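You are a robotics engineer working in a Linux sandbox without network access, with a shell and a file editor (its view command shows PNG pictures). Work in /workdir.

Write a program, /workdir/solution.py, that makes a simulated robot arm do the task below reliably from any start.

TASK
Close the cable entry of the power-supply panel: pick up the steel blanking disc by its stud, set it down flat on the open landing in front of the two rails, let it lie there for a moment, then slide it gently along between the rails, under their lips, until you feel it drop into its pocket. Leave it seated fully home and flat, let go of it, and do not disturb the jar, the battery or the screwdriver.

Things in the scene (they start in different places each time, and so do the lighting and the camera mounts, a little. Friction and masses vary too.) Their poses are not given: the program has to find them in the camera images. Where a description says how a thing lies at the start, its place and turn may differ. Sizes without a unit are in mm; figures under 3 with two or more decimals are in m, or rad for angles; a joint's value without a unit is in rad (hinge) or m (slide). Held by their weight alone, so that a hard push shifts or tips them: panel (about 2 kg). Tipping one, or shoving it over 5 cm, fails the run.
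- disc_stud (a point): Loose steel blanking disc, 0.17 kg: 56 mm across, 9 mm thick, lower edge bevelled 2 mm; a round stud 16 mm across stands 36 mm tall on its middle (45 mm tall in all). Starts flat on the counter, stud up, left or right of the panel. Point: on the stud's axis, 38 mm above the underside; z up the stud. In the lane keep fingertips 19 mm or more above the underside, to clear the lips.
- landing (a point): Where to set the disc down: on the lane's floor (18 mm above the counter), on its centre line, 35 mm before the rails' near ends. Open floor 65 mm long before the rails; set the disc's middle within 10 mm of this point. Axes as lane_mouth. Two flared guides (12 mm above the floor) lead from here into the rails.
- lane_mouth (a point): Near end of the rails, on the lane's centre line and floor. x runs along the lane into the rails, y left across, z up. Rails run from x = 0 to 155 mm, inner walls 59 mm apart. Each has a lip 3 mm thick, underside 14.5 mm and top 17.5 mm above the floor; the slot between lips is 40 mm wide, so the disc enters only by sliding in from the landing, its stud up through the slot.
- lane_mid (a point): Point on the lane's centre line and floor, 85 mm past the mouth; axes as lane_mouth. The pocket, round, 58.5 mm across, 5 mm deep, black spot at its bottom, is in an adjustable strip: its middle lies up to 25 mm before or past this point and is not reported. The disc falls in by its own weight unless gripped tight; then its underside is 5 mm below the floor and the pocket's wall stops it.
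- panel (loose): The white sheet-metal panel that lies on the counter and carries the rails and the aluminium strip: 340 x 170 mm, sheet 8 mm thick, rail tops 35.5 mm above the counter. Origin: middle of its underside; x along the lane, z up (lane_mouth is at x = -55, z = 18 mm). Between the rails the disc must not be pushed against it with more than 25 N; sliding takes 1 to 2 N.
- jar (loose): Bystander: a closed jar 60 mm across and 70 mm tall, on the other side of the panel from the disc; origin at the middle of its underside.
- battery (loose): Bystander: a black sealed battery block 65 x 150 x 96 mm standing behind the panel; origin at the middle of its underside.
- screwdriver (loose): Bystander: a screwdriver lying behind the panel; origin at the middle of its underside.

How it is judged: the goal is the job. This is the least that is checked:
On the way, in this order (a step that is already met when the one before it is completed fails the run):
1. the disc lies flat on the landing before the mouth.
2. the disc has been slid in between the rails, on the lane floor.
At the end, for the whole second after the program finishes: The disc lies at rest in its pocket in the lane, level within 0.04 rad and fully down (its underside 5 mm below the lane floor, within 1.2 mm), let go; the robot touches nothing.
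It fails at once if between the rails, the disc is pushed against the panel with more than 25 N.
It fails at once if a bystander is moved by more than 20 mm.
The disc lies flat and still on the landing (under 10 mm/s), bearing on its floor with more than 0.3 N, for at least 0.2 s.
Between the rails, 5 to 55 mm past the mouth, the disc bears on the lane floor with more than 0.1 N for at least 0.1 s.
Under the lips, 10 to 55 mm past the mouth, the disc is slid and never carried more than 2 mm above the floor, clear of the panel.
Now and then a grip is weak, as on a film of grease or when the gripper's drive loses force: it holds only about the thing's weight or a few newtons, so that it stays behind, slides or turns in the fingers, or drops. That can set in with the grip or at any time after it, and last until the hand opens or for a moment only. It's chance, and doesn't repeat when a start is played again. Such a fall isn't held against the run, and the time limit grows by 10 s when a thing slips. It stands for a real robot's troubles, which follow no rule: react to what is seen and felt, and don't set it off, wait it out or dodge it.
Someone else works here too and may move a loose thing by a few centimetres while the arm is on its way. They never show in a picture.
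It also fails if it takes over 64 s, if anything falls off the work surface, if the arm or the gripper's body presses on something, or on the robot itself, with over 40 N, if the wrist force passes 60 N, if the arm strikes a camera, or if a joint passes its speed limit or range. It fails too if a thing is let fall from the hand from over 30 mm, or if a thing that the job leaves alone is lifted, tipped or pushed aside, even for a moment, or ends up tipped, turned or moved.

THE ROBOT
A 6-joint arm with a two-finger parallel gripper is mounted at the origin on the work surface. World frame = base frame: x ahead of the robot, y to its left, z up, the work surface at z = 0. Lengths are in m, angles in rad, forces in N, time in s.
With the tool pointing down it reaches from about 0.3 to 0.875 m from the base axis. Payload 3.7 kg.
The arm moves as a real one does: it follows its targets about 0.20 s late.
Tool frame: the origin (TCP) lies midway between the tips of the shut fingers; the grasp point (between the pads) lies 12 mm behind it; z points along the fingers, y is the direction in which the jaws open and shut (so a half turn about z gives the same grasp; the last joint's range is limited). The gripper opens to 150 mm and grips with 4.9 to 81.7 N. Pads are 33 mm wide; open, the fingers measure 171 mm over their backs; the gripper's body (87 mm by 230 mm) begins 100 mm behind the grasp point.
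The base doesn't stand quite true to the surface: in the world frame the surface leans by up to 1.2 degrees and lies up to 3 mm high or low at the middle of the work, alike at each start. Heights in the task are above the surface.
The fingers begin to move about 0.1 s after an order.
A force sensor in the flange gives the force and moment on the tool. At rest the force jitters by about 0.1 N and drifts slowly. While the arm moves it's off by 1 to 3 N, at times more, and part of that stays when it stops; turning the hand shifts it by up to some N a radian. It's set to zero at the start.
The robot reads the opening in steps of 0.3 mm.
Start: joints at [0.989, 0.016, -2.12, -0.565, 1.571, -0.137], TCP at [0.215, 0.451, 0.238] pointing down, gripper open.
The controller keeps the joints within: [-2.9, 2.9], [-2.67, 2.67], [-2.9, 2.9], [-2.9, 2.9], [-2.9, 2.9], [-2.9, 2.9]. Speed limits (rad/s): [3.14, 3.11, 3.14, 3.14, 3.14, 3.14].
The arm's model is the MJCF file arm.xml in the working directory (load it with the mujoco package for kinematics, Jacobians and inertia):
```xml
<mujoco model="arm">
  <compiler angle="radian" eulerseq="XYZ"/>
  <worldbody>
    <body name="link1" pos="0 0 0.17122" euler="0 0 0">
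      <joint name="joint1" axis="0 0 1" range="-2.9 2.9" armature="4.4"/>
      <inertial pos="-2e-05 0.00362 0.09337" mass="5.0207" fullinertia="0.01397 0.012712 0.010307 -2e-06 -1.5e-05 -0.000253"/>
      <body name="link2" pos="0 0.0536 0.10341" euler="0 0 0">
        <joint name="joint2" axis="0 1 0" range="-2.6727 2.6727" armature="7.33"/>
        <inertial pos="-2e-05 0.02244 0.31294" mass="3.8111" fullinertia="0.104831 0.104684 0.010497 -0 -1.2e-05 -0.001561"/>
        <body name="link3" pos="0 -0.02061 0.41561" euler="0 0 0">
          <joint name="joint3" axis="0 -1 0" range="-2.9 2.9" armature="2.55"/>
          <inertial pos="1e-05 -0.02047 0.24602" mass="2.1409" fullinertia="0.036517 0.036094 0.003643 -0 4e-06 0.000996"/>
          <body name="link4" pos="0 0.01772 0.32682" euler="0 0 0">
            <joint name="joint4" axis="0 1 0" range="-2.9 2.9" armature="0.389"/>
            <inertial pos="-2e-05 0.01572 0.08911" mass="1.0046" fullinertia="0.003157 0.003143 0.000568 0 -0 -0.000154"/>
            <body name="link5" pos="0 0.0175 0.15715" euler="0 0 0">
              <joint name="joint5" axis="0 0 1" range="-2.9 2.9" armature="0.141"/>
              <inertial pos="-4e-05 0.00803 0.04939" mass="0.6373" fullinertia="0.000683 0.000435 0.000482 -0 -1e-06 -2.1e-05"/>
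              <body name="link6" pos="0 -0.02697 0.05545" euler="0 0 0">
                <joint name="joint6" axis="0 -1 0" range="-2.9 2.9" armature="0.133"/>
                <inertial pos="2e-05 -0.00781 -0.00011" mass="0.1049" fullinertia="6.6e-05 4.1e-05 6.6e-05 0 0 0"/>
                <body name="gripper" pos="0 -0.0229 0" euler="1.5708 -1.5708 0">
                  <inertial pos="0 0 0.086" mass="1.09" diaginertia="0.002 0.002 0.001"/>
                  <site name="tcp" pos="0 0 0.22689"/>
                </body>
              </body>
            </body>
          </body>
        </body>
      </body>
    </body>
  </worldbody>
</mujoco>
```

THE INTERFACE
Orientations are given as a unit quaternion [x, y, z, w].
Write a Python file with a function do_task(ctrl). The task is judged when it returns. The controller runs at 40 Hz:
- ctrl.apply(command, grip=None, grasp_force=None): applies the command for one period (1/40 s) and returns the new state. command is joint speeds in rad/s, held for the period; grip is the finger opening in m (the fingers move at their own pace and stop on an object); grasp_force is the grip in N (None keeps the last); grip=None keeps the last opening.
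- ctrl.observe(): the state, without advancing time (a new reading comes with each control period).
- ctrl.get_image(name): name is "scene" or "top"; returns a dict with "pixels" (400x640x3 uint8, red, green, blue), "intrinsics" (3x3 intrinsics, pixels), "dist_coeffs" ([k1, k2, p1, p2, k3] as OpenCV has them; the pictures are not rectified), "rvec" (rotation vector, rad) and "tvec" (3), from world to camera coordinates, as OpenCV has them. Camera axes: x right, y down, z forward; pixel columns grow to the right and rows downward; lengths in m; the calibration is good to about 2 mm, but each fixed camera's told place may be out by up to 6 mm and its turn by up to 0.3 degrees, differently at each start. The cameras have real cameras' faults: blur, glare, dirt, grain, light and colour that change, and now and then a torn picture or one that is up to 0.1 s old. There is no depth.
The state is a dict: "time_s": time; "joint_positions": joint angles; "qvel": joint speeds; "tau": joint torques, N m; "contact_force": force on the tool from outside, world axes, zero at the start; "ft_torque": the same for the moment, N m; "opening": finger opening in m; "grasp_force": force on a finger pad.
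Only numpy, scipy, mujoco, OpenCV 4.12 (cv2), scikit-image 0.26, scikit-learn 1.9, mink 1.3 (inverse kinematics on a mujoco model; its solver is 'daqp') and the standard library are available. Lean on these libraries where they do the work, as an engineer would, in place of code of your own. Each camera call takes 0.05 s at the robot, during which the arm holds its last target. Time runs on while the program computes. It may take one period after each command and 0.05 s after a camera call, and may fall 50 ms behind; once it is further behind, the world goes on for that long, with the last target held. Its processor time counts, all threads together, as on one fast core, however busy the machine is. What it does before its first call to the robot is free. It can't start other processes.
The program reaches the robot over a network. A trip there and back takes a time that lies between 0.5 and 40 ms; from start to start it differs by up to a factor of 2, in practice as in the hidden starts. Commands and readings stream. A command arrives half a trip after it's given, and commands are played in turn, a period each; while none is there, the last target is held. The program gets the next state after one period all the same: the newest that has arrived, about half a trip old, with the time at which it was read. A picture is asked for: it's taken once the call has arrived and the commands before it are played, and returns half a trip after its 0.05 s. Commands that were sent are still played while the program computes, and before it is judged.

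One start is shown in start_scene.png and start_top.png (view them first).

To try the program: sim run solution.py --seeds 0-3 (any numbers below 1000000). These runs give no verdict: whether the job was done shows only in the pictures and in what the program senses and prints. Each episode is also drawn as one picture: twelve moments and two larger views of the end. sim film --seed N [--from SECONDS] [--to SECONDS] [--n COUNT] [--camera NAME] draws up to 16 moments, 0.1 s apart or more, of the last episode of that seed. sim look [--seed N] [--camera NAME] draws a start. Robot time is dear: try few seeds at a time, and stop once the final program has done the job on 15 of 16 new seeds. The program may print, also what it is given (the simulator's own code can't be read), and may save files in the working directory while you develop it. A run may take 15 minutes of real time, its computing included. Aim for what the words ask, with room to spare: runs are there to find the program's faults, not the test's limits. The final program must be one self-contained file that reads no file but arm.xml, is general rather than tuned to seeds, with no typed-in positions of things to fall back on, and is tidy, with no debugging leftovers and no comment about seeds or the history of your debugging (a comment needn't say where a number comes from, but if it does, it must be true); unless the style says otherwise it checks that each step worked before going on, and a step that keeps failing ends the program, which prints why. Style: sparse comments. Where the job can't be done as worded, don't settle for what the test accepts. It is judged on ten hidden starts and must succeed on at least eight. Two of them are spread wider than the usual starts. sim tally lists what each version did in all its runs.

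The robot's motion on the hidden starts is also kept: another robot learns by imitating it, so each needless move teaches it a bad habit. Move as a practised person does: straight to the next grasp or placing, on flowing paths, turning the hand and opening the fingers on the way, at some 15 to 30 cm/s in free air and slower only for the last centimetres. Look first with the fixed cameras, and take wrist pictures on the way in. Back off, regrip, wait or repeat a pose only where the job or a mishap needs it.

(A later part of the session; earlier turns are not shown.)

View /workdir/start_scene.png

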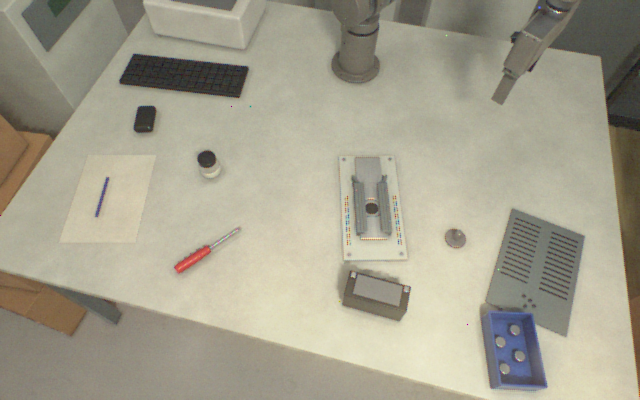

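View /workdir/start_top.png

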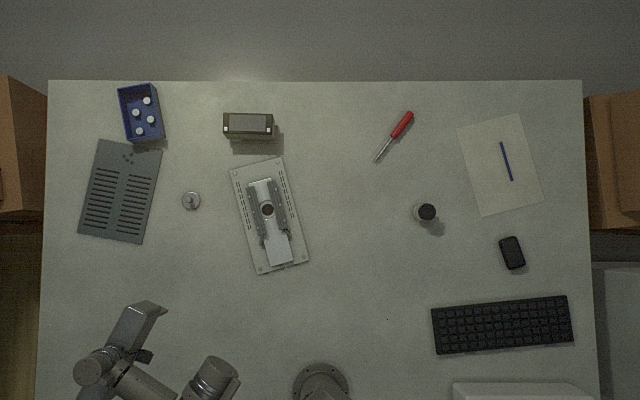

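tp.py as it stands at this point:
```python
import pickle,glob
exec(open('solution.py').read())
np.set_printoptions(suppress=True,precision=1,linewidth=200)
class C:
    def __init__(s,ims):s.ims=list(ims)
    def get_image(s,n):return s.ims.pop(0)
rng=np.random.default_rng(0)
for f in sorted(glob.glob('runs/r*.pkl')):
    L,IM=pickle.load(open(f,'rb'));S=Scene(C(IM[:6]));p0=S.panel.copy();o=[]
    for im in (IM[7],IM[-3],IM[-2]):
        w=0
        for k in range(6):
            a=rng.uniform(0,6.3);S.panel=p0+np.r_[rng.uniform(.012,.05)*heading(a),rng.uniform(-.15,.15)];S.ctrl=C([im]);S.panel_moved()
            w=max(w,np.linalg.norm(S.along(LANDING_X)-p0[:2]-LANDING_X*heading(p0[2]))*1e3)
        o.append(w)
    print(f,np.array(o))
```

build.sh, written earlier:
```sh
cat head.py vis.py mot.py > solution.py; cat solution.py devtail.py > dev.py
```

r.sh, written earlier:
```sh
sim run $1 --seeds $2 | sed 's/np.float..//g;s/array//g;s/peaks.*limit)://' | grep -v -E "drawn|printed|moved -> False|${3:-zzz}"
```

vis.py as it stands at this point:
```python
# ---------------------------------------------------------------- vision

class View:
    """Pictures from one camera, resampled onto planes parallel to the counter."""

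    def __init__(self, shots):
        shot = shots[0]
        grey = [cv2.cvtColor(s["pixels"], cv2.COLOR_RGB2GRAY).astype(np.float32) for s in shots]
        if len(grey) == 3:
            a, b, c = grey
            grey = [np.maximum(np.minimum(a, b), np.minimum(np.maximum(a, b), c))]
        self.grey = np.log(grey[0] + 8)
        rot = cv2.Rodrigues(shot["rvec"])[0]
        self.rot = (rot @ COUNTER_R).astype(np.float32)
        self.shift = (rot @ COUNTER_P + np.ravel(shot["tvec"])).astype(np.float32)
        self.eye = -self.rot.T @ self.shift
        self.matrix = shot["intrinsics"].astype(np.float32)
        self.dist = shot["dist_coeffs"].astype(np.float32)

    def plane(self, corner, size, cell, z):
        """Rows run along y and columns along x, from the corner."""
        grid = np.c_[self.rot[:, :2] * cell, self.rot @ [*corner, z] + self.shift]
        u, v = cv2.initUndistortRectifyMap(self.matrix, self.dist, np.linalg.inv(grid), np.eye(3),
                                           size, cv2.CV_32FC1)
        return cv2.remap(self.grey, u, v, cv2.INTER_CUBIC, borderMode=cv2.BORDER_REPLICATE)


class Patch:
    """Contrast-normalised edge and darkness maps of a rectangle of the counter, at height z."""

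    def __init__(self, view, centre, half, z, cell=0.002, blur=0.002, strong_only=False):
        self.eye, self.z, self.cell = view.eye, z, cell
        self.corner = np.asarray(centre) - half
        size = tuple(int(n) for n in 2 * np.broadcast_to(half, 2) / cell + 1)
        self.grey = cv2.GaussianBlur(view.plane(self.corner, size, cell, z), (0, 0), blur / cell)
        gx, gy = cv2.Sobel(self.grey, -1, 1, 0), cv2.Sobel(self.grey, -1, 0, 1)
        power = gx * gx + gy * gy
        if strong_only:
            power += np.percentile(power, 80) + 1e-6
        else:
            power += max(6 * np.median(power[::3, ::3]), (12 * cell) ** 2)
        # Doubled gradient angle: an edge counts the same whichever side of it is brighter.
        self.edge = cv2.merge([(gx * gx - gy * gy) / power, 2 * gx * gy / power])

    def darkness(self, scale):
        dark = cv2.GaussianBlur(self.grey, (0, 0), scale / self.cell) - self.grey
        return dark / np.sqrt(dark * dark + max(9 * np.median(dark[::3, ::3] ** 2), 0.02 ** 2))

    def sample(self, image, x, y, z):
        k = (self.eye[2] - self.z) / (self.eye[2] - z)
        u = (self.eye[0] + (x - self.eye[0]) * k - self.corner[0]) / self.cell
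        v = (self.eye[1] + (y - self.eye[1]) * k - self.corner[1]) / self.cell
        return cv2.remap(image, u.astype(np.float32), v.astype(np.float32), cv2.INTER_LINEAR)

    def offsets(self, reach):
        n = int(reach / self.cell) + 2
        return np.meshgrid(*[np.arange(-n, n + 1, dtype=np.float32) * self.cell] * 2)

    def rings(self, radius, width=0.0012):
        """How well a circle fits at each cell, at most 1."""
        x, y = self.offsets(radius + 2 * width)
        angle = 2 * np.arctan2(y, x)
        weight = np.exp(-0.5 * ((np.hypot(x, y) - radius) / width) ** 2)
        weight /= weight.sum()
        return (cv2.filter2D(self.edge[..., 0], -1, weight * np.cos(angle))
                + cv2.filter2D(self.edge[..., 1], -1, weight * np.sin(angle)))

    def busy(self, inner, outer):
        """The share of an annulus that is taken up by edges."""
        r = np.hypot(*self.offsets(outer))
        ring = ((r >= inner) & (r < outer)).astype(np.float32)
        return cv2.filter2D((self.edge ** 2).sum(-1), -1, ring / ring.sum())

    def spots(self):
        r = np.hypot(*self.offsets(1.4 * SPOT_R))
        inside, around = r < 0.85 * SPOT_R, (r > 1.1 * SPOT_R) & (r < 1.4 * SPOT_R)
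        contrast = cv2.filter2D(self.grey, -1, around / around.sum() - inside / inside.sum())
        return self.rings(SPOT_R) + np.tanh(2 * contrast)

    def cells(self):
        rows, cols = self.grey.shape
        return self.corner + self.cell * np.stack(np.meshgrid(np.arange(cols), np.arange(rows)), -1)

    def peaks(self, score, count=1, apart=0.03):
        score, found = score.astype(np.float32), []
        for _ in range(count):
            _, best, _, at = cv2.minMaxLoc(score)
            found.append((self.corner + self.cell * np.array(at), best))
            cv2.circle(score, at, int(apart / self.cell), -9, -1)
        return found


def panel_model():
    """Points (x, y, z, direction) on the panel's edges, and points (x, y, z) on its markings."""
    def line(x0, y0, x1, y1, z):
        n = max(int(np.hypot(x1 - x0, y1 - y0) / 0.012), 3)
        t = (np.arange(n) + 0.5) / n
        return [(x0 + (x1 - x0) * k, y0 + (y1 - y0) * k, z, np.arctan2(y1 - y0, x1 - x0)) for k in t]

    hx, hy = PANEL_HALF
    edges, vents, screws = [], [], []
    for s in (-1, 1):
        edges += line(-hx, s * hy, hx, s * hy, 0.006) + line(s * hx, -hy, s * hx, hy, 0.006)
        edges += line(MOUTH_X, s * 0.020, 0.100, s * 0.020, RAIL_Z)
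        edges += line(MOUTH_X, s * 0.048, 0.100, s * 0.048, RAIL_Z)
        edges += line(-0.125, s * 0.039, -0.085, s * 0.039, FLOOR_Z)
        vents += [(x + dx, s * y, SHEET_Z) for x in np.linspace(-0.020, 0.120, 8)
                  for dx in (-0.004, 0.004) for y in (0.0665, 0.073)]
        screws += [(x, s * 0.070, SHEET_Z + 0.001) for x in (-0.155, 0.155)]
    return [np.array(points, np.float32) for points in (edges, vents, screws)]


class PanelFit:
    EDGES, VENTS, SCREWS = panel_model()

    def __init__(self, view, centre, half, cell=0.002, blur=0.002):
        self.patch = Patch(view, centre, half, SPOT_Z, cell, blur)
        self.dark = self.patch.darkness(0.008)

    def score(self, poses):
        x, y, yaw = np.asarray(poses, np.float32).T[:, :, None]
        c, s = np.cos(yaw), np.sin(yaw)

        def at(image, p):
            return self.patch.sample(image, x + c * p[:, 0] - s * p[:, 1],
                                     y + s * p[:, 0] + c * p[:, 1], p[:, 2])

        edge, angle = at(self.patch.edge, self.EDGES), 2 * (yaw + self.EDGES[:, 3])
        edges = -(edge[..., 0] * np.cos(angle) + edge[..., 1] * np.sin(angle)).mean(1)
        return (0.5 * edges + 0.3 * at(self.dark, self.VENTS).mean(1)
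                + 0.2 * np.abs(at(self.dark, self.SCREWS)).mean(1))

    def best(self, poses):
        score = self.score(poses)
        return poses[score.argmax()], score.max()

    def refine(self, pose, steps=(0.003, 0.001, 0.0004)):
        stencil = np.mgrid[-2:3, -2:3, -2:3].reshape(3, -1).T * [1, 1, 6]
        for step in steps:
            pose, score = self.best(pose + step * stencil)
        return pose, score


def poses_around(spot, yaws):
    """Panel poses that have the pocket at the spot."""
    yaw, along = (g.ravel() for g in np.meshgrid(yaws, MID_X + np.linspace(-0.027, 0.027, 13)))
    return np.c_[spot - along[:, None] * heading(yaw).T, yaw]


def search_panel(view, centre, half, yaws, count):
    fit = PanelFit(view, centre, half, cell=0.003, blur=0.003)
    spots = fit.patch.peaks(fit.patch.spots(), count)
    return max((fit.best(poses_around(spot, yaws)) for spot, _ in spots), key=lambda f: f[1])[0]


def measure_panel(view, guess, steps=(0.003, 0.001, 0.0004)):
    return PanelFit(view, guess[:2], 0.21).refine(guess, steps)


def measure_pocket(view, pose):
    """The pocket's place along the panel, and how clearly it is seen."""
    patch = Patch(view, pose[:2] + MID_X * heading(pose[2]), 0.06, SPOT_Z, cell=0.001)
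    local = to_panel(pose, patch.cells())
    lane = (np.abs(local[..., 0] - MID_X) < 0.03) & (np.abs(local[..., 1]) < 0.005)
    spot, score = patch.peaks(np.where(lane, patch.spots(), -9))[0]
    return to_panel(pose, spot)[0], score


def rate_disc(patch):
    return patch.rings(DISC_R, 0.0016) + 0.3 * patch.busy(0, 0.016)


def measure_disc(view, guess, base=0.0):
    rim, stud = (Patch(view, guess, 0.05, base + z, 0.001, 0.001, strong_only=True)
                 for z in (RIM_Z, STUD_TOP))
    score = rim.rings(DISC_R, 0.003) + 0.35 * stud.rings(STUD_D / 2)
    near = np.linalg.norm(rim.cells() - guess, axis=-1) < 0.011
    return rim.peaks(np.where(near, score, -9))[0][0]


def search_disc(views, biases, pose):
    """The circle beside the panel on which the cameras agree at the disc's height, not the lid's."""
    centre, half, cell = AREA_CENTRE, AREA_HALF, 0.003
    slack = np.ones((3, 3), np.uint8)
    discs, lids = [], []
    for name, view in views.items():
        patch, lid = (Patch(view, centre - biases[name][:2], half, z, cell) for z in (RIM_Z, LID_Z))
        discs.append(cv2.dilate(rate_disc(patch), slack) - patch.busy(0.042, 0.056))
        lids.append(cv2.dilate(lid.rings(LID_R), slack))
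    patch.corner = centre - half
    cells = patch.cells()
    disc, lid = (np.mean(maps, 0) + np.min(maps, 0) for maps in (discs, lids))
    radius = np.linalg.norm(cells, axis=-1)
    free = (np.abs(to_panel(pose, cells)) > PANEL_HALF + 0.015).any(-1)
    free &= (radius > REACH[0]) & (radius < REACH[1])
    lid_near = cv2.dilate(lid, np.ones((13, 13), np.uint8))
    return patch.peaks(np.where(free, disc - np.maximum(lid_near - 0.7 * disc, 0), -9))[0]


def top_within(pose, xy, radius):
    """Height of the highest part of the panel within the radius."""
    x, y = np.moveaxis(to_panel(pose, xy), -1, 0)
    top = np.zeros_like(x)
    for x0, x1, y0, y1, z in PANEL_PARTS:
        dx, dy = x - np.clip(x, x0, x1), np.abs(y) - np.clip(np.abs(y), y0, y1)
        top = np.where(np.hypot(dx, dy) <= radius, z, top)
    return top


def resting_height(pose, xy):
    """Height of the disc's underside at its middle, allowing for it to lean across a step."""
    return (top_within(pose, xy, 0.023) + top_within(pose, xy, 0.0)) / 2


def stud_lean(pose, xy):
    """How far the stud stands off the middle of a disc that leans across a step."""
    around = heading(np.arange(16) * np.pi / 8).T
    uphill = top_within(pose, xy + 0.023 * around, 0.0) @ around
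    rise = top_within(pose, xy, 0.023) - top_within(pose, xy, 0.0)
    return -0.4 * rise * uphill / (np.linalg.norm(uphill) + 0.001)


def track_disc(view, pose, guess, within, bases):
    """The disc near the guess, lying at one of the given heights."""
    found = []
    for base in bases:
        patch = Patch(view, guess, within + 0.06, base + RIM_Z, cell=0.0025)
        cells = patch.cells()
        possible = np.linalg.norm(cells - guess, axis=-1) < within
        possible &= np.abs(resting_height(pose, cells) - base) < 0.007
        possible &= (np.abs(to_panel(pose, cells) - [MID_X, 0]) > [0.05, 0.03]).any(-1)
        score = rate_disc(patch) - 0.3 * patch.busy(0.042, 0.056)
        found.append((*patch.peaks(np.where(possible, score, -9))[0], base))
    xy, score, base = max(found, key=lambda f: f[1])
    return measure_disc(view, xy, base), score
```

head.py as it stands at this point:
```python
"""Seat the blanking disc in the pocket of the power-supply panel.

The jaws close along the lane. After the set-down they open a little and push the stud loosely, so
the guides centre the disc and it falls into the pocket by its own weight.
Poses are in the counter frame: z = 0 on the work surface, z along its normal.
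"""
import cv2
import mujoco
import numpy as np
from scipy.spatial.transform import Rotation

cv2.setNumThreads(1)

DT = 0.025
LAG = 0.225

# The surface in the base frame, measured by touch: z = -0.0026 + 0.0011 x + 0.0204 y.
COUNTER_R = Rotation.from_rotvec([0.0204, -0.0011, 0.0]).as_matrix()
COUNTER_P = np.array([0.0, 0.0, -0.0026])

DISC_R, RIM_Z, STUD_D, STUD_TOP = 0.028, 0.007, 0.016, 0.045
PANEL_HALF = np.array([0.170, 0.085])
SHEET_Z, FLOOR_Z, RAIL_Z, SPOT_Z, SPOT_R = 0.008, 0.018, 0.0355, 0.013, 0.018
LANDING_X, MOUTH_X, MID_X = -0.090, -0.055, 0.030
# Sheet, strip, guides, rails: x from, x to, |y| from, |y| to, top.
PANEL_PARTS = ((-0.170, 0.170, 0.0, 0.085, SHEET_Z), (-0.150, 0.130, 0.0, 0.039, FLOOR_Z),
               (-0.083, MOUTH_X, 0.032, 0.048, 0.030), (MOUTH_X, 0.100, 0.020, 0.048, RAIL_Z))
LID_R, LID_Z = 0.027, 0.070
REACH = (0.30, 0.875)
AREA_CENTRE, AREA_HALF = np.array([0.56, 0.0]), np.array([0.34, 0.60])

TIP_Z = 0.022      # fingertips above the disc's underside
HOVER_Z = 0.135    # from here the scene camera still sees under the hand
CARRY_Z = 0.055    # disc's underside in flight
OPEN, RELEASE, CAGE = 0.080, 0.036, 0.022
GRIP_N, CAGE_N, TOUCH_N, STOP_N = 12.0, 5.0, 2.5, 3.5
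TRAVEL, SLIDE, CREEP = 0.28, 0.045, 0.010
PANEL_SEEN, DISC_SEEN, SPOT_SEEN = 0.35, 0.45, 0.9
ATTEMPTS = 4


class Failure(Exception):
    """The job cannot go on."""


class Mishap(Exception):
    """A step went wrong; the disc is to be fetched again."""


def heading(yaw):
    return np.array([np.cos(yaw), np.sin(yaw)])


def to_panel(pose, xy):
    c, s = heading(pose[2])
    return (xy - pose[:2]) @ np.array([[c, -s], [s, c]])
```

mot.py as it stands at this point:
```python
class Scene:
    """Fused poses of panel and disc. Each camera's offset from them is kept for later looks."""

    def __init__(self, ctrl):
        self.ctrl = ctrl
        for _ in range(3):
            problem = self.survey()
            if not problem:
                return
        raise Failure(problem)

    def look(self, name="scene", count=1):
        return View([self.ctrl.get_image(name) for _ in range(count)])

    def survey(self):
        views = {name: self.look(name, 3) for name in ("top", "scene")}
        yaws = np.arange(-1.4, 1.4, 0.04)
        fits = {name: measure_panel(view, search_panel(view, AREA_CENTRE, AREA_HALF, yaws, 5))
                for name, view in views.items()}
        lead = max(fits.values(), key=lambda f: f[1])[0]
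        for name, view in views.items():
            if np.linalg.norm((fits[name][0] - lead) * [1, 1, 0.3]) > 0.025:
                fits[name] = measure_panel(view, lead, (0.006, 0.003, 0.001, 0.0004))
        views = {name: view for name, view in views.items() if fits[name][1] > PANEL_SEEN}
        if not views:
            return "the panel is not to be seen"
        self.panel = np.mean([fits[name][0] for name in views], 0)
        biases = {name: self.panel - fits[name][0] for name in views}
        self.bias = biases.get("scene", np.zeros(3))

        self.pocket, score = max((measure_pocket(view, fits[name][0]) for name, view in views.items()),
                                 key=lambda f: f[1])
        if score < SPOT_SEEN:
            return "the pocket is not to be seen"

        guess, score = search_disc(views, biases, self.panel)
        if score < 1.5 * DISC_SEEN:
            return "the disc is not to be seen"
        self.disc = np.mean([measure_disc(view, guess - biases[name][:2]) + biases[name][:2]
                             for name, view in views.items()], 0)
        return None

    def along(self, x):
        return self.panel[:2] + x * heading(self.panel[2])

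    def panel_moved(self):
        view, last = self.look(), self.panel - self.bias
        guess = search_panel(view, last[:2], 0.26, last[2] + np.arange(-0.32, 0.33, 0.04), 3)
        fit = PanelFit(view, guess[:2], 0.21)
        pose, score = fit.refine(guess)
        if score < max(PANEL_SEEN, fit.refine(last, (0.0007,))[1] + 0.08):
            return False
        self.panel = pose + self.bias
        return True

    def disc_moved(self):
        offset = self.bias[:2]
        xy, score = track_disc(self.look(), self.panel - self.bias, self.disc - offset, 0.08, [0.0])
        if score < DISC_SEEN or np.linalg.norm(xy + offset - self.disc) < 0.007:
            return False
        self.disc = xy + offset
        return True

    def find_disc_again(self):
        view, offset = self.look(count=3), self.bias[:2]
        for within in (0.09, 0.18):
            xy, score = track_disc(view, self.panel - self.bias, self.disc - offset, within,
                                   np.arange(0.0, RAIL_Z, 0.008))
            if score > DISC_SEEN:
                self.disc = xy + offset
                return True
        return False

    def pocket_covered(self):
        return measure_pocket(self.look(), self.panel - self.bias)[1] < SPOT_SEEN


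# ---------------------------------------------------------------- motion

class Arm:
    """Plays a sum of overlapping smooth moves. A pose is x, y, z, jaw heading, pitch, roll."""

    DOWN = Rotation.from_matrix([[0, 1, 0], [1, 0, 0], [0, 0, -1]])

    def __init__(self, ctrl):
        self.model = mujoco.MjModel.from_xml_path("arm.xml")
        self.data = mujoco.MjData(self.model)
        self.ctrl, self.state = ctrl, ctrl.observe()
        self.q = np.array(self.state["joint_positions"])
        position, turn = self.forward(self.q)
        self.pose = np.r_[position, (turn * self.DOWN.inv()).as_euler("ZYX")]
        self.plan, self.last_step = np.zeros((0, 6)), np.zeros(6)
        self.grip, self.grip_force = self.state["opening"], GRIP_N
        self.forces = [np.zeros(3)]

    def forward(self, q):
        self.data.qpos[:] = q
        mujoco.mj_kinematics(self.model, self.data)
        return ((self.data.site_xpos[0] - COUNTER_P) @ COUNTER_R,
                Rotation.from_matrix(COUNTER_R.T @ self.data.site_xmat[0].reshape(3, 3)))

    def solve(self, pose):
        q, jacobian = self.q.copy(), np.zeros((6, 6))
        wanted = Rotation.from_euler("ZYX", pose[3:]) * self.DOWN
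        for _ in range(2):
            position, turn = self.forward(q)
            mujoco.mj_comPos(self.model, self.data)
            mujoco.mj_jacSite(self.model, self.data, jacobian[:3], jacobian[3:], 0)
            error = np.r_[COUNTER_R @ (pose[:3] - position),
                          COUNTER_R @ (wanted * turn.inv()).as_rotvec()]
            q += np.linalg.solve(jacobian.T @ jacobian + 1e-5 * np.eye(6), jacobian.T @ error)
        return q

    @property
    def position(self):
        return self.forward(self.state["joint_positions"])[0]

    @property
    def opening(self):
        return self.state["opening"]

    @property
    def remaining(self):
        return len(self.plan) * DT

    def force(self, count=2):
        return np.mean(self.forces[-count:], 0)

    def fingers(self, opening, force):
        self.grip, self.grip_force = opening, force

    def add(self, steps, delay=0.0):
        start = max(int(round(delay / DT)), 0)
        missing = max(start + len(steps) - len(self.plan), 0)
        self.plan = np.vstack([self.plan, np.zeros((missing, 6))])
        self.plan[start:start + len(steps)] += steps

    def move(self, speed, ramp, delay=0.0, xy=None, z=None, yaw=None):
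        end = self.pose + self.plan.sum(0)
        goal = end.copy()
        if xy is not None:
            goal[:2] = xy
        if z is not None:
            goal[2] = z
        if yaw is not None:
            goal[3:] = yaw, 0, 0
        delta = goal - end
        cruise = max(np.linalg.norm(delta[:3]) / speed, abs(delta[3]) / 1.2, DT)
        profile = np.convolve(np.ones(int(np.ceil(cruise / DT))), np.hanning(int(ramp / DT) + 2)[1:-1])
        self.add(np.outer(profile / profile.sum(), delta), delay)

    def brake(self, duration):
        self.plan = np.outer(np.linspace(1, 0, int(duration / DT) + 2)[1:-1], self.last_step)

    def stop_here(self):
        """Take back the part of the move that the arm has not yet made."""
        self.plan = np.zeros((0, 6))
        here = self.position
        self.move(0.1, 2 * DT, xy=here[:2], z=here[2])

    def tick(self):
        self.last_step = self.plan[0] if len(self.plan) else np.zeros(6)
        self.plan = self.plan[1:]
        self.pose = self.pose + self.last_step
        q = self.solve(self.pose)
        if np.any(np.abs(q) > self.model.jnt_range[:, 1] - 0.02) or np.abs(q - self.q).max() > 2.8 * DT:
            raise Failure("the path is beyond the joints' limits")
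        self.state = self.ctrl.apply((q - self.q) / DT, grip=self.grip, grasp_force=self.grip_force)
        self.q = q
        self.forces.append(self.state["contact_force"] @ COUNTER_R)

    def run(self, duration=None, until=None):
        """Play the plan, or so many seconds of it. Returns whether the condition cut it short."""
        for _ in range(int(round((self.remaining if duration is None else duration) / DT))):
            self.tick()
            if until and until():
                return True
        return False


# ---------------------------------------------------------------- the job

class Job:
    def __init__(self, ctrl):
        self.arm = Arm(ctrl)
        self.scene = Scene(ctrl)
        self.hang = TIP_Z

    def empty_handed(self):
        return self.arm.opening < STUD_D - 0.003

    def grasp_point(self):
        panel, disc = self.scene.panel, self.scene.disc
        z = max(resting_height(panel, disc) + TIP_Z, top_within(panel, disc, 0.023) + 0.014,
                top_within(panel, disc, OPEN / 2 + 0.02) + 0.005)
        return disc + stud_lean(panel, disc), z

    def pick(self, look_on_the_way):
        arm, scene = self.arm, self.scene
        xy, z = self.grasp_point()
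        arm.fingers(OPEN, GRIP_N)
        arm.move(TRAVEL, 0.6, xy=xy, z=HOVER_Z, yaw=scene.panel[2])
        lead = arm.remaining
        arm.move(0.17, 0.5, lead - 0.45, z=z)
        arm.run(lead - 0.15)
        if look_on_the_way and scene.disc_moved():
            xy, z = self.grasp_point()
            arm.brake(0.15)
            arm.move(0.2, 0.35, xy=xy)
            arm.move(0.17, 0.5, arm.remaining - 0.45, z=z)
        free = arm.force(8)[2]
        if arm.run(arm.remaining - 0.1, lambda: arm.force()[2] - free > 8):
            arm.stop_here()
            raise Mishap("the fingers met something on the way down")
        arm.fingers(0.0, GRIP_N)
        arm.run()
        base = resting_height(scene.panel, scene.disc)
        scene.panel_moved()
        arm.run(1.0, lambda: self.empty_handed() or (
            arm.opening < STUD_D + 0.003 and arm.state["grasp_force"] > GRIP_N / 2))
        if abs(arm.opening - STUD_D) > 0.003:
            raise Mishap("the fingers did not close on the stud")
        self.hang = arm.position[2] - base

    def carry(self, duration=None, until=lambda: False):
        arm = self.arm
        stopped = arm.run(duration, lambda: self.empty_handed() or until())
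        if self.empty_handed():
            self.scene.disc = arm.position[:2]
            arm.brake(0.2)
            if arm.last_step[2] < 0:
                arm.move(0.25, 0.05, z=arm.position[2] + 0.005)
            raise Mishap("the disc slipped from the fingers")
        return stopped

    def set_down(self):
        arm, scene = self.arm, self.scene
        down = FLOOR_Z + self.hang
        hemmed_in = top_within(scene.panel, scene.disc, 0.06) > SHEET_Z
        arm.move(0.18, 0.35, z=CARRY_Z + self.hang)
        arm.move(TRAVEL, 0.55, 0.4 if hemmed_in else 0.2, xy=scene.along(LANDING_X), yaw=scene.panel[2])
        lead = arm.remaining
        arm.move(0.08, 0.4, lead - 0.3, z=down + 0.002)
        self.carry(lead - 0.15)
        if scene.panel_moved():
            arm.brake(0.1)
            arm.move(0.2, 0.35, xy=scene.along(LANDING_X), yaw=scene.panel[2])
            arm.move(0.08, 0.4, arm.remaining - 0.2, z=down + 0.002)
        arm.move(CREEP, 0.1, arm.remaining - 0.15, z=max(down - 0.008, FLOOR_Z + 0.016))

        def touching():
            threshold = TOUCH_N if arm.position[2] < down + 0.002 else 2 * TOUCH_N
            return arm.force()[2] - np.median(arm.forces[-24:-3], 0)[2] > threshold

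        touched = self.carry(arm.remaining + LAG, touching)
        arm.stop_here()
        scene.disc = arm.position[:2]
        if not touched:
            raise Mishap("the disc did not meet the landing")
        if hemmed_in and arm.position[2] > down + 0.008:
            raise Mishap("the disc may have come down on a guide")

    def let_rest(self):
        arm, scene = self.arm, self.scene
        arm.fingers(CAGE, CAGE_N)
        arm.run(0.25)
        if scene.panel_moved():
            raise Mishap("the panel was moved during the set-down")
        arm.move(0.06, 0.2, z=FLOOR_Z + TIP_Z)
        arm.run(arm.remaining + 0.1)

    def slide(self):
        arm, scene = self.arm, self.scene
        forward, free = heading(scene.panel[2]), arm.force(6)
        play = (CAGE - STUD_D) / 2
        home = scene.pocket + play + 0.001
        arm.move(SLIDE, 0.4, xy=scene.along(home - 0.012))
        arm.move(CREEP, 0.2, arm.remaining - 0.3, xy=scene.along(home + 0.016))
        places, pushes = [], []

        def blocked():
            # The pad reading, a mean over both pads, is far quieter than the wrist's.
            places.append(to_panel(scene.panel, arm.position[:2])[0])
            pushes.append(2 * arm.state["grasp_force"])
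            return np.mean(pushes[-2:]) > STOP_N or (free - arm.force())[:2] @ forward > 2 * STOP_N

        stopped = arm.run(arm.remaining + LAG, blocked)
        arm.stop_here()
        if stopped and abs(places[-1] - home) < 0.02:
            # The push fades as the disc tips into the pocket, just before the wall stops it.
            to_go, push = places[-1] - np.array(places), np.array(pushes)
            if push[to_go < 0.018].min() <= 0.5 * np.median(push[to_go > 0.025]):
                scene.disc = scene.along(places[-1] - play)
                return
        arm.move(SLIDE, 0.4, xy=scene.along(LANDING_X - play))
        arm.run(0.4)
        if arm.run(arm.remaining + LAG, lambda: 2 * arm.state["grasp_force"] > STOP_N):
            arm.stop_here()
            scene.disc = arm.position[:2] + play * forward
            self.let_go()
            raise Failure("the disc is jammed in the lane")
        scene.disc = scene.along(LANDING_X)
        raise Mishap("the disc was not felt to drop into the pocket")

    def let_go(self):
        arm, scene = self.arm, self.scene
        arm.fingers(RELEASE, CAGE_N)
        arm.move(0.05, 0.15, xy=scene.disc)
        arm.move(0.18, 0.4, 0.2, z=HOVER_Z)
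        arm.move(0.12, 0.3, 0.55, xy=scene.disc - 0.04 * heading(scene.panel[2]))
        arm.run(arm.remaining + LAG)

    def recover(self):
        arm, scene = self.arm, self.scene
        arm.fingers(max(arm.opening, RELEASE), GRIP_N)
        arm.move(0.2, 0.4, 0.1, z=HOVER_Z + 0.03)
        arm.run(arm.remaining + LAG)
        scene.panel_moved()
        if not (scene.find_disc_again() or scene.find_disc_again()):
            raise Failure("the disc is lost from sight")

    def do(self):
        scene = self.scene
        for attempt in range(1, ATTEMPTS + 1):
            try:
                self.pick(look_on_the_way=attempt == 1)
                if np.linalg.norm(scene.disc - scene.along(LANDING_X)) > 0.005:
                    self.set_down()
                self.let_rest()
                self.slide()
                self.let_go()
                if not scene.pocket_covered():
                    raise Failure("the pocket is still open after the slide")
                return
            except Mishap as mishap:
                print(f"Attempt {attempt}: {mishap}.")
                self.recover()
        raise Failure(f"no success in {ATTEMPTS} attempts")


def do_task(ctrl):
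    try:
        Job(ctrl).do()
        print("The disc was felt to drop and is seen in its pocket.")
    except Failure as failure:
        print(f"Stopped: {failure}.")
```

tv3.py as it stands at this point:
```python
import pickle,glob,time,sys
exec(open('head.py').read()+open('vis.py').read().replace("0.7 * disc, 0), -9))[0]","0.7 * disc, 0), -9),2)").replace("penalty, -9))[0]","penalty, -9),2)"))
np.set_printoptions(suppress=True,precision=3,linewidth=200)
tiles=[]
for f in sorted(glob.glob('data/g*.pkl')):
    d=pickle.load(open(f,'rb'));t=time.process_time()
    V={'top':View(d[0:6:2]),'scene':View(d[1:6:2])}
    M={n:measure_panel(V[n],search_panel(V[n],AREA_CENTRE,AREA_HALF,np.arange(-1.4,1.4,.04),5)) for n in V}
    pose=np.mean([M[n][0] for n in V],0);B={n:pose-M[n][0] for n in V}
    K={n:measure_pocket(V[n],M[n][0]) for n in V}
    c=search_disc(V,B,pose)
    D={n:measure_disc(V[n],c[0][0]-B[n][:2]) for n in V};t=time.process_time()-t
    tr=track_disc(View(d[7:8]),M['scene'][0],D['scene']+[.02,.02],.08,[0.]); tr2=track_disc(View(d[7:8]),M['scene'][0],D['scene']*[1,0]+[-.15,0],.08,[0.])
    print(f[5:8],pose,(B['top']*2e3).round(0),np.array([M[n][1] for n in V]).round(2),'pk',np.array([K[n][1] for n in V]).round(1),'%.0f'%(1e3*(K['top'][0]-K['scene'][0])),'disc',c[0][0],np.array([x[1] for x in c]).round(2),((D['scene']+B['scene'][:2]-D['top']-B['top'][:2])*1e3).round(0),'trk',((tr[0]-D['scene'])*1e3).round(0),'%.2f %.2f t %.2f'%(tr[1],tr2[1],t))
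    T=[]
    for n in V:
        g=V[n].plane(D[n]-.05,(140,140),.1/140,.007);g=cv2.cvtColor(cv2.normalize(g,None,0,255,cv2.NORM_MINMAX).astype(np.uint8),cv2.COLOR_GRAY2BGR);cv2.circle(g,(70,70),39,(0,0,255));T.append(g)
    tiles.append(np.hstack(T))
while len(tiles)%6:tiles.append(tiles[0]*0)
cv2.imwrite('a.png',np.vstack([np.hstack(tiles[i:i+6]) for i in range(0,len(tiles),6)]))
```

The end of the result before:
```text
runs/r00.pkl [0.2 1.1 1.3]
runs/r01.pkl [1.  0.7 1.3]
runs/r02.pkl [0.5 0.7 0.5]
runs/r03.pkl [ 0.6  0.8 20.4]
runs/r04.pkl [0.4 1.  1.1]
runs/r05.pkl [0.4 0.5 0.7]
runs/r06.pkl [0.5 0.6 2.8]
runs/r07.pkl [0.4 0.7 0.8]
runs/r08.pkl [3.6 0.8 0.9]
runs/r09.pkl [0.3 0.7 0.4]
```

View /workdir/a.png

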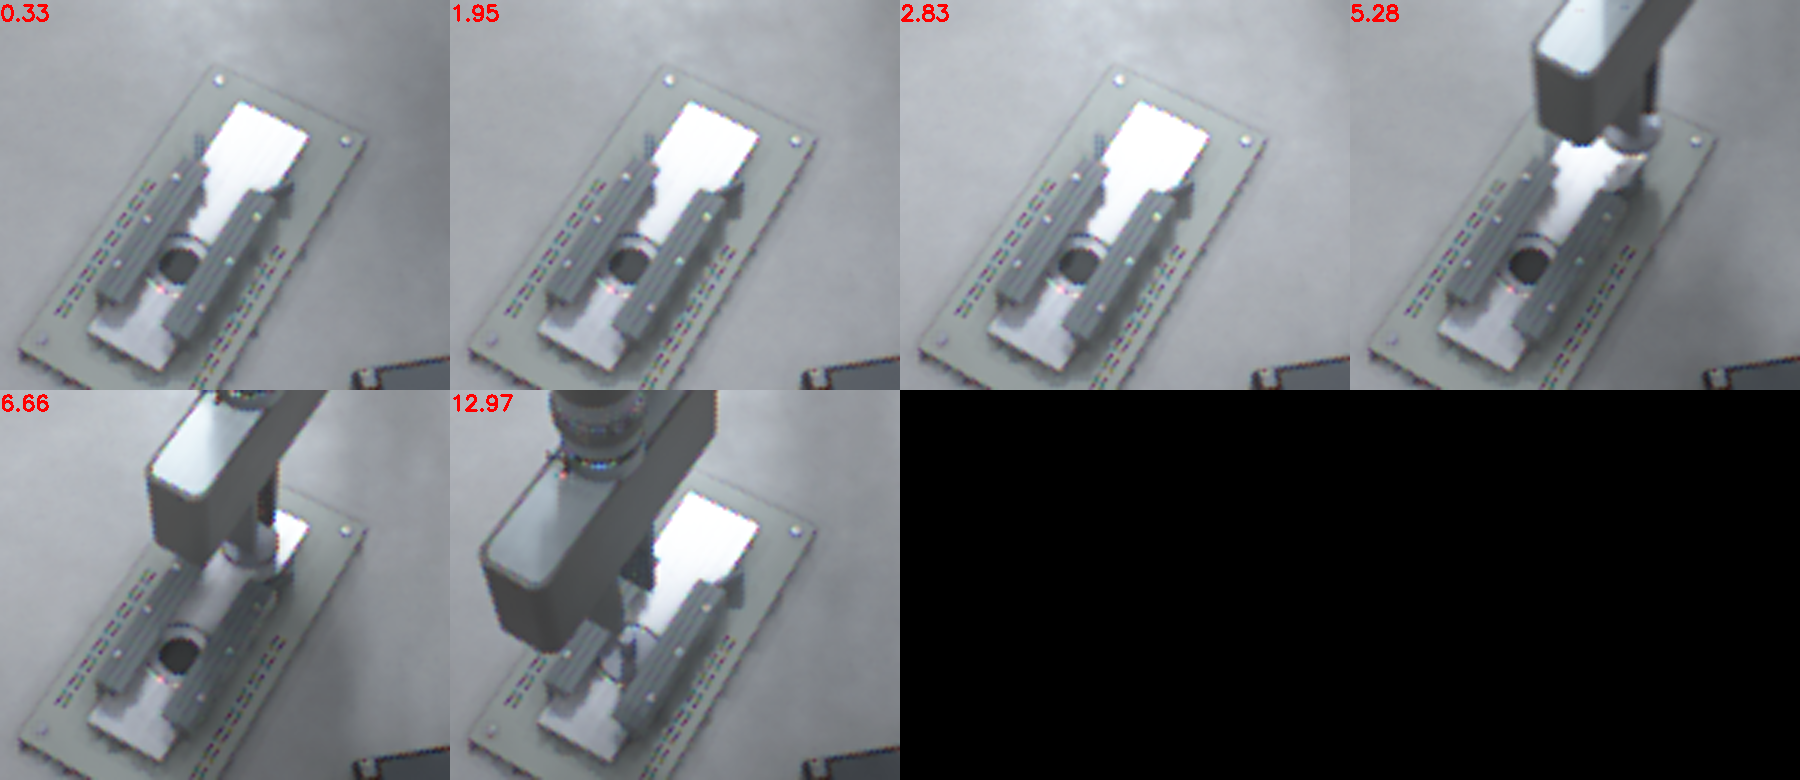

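```bash
cd /workdir; python - <<'E'
s=open('vis.py').read()
a=s.index("def poses_around");b=s.index("def measure_pocket")
s=s[:a]+'''def search_panel(view, centre, half, yaws, pockets, count):
    """The best of the poses that put the pocket on one of the darkest round spots."""
    fit = PanelFit(view, centre, half, cell=0.003, blur=0.003)
    yaw, pocket = (g.ravel() for g in np.meshgrid(yaws, pockets))
    fits = [fit.best(np.c_[spot - pocket[:, None] * heading(yaw).T, yaw])
            for spot, _ in fit.patch.peaks(fit.patch.spots(), count)]
    return max(fits, key=lambda f: f[1])[0]


def measure_panel(view, guess, steps=FINE_STEPS):
    # The vents repeat, so the fits one pitch to either side are tried as well.
    fit, pitch = PanelFit(view, guess[:2], 0.23), np.r_[VENT_PITCH * heading(guess[2]), 0]
    return max((fit.refine(guess + k * pitch, steps) for k in (-1, 0, 1)), key=lambda f: f[1])


'''+s[b:]
s=s.replace("steps=(0.003, 0.001, 0.0004)):\n        stencil","steps=FINE_STEPS):\n        stencil")
s=s.replace("for x in np.linspace(-0.020, 0.120, 8)","for x in VENT_PITCH * np.arange(-1, 7)")
open('vis.py','w').write(s)
s=open('head.py').read()
s=s.replace("LANDING_X, MOUTH_X, MID_X = -0.090, -0.055, 0.030","LANDING_X, MOUTH_X, MID_X, VENT_PITCH = -0.090, -0.055, 0.030, 0.020").replace("ATTEMPTS = 4","FINE_STEPS = (0.003, 0.001, 0.0004)\nATTEMPTS = 4")
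open('head.py','w').write(s)
s=open('mot.py').read()
s=s.replace("        yaws = np.arange(-1.4, 1.4, 0.04)\n","        yaws, pockets = np.arange(-1.4, 1.4, 0.04), MID_X + np.linspace(-0.027, 0.027, 13)\n")
s=s.replace("AREA_HALF, yaws, 5)","AREA_HALF, yaws, pockets, 5)").replace("(0.006, 0.003, 0.001, 0.0004)","(0.006, *FINE_STEPS)")
s=s.replace("        guess = search_panel(view, last[:2], 0.26, last[2] + np.arange(-0.32, 0.33, 0.04), 3)\n","        yaws = last[2] + np.arange(-0.32, 0.33, 0.02)\n        guess = search_panel(view, last[:2], 0.26, yaws, [self.pocket], 3)\n")
open('mot.py','w').write(s)
E
sh build.sh; python tp.py; sed -i 's/np.arange(-1.4,1.4,.04),5)/np.arange(-1.4,1.4,.04),MID_X+np.linspace(-.027,.027,13),5)/' tv3.py; OMP_NUM_THREADS=1 python tv3.py | cut -c1-62 | paste - - ; sh r.sh dev.py 100-103 "measure_|track_|search_"
```

```text
runs/r00.pkl [0.4 1.  1. ]
runs/r01.pkl [1.  0.7 1. ]
runs/r02.pkl [0.4 0.6 0.4]
runs/r03.pkl [0.5 0.9 1.6]
runs/r04.pkl [0.3 0.9 2.3]
runs/r05.pkl [0.5 0.8 0.7]
runs/r06.pkl [0.7 0.7 1.3]
runs/r07.pkl [0.4 0.9 0.7]
runs/r08.pkl [3.8 0.6 0.5]
runs/r09.pkl [0.4 0.5 0.6]
g00 [ 0.646 -0.056 -0.391] [-13.  -2.   6.] [0.89 0.79] pk [1.	g01 [0.65  0.056 0.356] [  8. -10.   1.] [0.87 0.78] pk [1.7 1
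g02 [ 0.574  0.068 -0.328] [-8.  5.  4.] [0.91 0.84] pk [1.8 1	g03 [ 0.57  -0.058  0.063] [-0.  5.  2.] [0.83 0.83] pk [1.8 1
g04 [ 0.658  0.021 -0.335] [ 0.  1. 14.] [0.85 0.77] pk [1.8 1	g05 [ 0.552  0.015 -0.173] [-1. -4.  6.] [0.82 0.74] pk [1.7 1
g06 [ 0.521  0.075 -0.097] [4. 4. 2.] [0.69 0.79] pk [1.9 1.7]	g07 [ 0.545  0.039 -0.219] [-5.  5. -1.] [0.83 0.83] pk [1.8 1
g08 [0.522 0.072 0.22 ] [  6.   1. -17.] [0.8  0.63] pk [1.8 1	g09 [0.586 0.05  0.22 ] [-10.   2.   4.] [0.82 0.86] pk [1.7 1
g10 [ 0.602 -0.109 -0.284] [3. 4. 0.] [0.87 0.83] pk [1.9 1.6]	g11 [ 0.611 -0.07  -0.374] [ 4. -3.  0.] [0.56 0.77] pk [1.5 1
g12 [ 0.543 -0.007  0.119] [-6.  6.  2.] [0.75 0.78] pk [1.6 1	g13 [ 0.621 -0.06  -0.331] [-7. -7.  2.] [0.85 0.86] pk [1.8 1
g14 [ 0.64  -0.018  0.018] [ 3.  3. -7.] [0.75 0.74] pk [1.8 1	g15 [ 0.609  0.097 -0.31 ] [-4.  7. -2.] [0.89 0.9 ] pk [1.8 1
g16 [ 0.582 -0.079  0.007] [ 5. -8. -1.] [0.85 0.84] pk [1.9 1	g17 [ 0.561  0.099 -0.139] [ 2.  8. -2.] [0.84 0.9 ] pk [1.8 1
g18 [0.625 0.029 0.168] [10.  4.  4.] [0.8  0.81] pk [1.8 1.8]	g19 [ 0.559  0.013 -0.106] [ 5. -1.  1.] [0.73 0.8 ] pk [1.8 1
g20 [ 0.576 -0.108 -0.187] [ 7. -3. -5.] [0.83 0.78] pk [1.8 1	g21 [ 0.518 -0.057  0.08 ] [ 6.  1. 12.] [0.74 0.78] pk [1.8 1
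g22 [ 0.647  0.155 -0.371] [ 3.  0. -4.] [0.88 0.87] pk [1.8 1	g23 [ 0.604  0.041 -0.018] [-12.  -4.   8.] [0.83 0.8 ] pk [1.
g24 [ 0.606  0.087 -0.2  ] [-2. -0.  0.] [0.89 0.86] pk [1.8 1	g25 [ 0.517  0.048 -0.141] [ -4. -12.  -2.] [0.82 0.82] pk [1.
g26 [0.553 0.008 0.126] [-0.  3. -5.] [0.82 0.85] pk [1.9 1.7]	g27 [0.539 0.078 0.352] [ 0. -8. -7.] [0.86 0.79] pk [1.9 1.4]
g28 [ 0.523 -0.095  0.16 ] [1. 4. 0.] [0.86 0.83] pk [1.8 1.8]	g29 [ 0.618 -0.004 -0.074] [ 1.  8. -7.] [0.78 0.81] pk [1.8 1
g30 [0.547 0.073 0.108] [ -8. -10.   0.] [0.82 0.86] pk [1.8 1	g31 [ 0.513  0.029 -0.154] [5. 6. 0.] [0.81 0.82] pk [1.1 1.5]
g32 [ 0.593 -0.064 -0.352] [12. 11.  4.] [0.87 0.8 ] pk [1.8 1	g33 [0.624 0.15  0.261] [ 3. -4. -3.] [0.9  0.88] pk [1.7 1.8]
g34 [0.596 0.05  0.159] [-2.  1. -7.] [0.82 0.84] pk [1.8 1.8]	g35 [ 0.628 -0.093  0.271] [2. 2. 1.] [0.84 0.78] pk [1.9 1.7]
seed 100: ran (15.7 s, 0.15 s of it while the program computed)
   {'wrist_N': 9.14, 'joint_speed': 0.27}
      0.00 survey -> None cpu 0.340
    [ 0.58  -0.095 -0.366] [ 0.447 -0.297] [-0.2 -4.5  0. ]
      7.65 stop x -89.3 (pocket-143.0) z 41.2
      12.96 stop x 59.0 (pocket+5.2) z 40.3
      14.33 pocket_covered -> True cpu 0.010
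    OK
    log 11
seed 101: ran (14.62 s, 0.16 s of it while the program computed)
   {'wrist_N': 8.11, 'joint_speed': 0.3}
      0.00 survey -> None cpu 0.368
    [ 0.64  -0.075  0.072] [ 0.518 -0.285] [-0.7 -1.1  0. ]
      7.58 stop x -89.5 (pocket-110.5) z 41.2
      11.88 stop x 23.3 (pocket+2.3) z 40.3
      13.26 pocket_covered -> True cpu 0.015
    OK
    log 10
seed 102: ran (16.02 s, 0.23 s of it while the program computed)
   {'wrist_N': 8.66, 'joint_speed': 0.26}; upsets: ['disc was moved 26 mm at 3.5 s']
      0.00 survey -> None cpu 0.332
    [ 0.555 -0.03  -0.157] [ 0.574 -0.331] [4.7 2.3 3. ]
      4.08 disc_moved -> True cpu 0.027
      8.47 stop x -89.2 (pocket-129.4) z 41.1
      13.28 stop x 43.5 (pocket+3.3) z 40.3
      14.66 pocket_covered -> True cpu 0.014
    OK
    log 13
seed 103: ran (16.11 s, 0.15 s of it while the program computed)
   {'wrist_N': 8.35, 'joint_speed': 0.36}; upsets: ['disc was moved 18 mm at 3.4 s']
      0.00 survey -> None cpu 0.339
    [ 0.646 -0.1    0.29 ] [ 0.42  -0.396] [0.3 9.2 1.8]
      4.03 disc_moved -> True cpu 0.023
      8.41 stop x -89.4 (pocket-137.1) z 41.1
      13.37 stop x 50.8 (pocket+3.1) z 40.4
      14.74 pocket_covered -> True cpu 0.014
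    OK
    log 12
4 run
```

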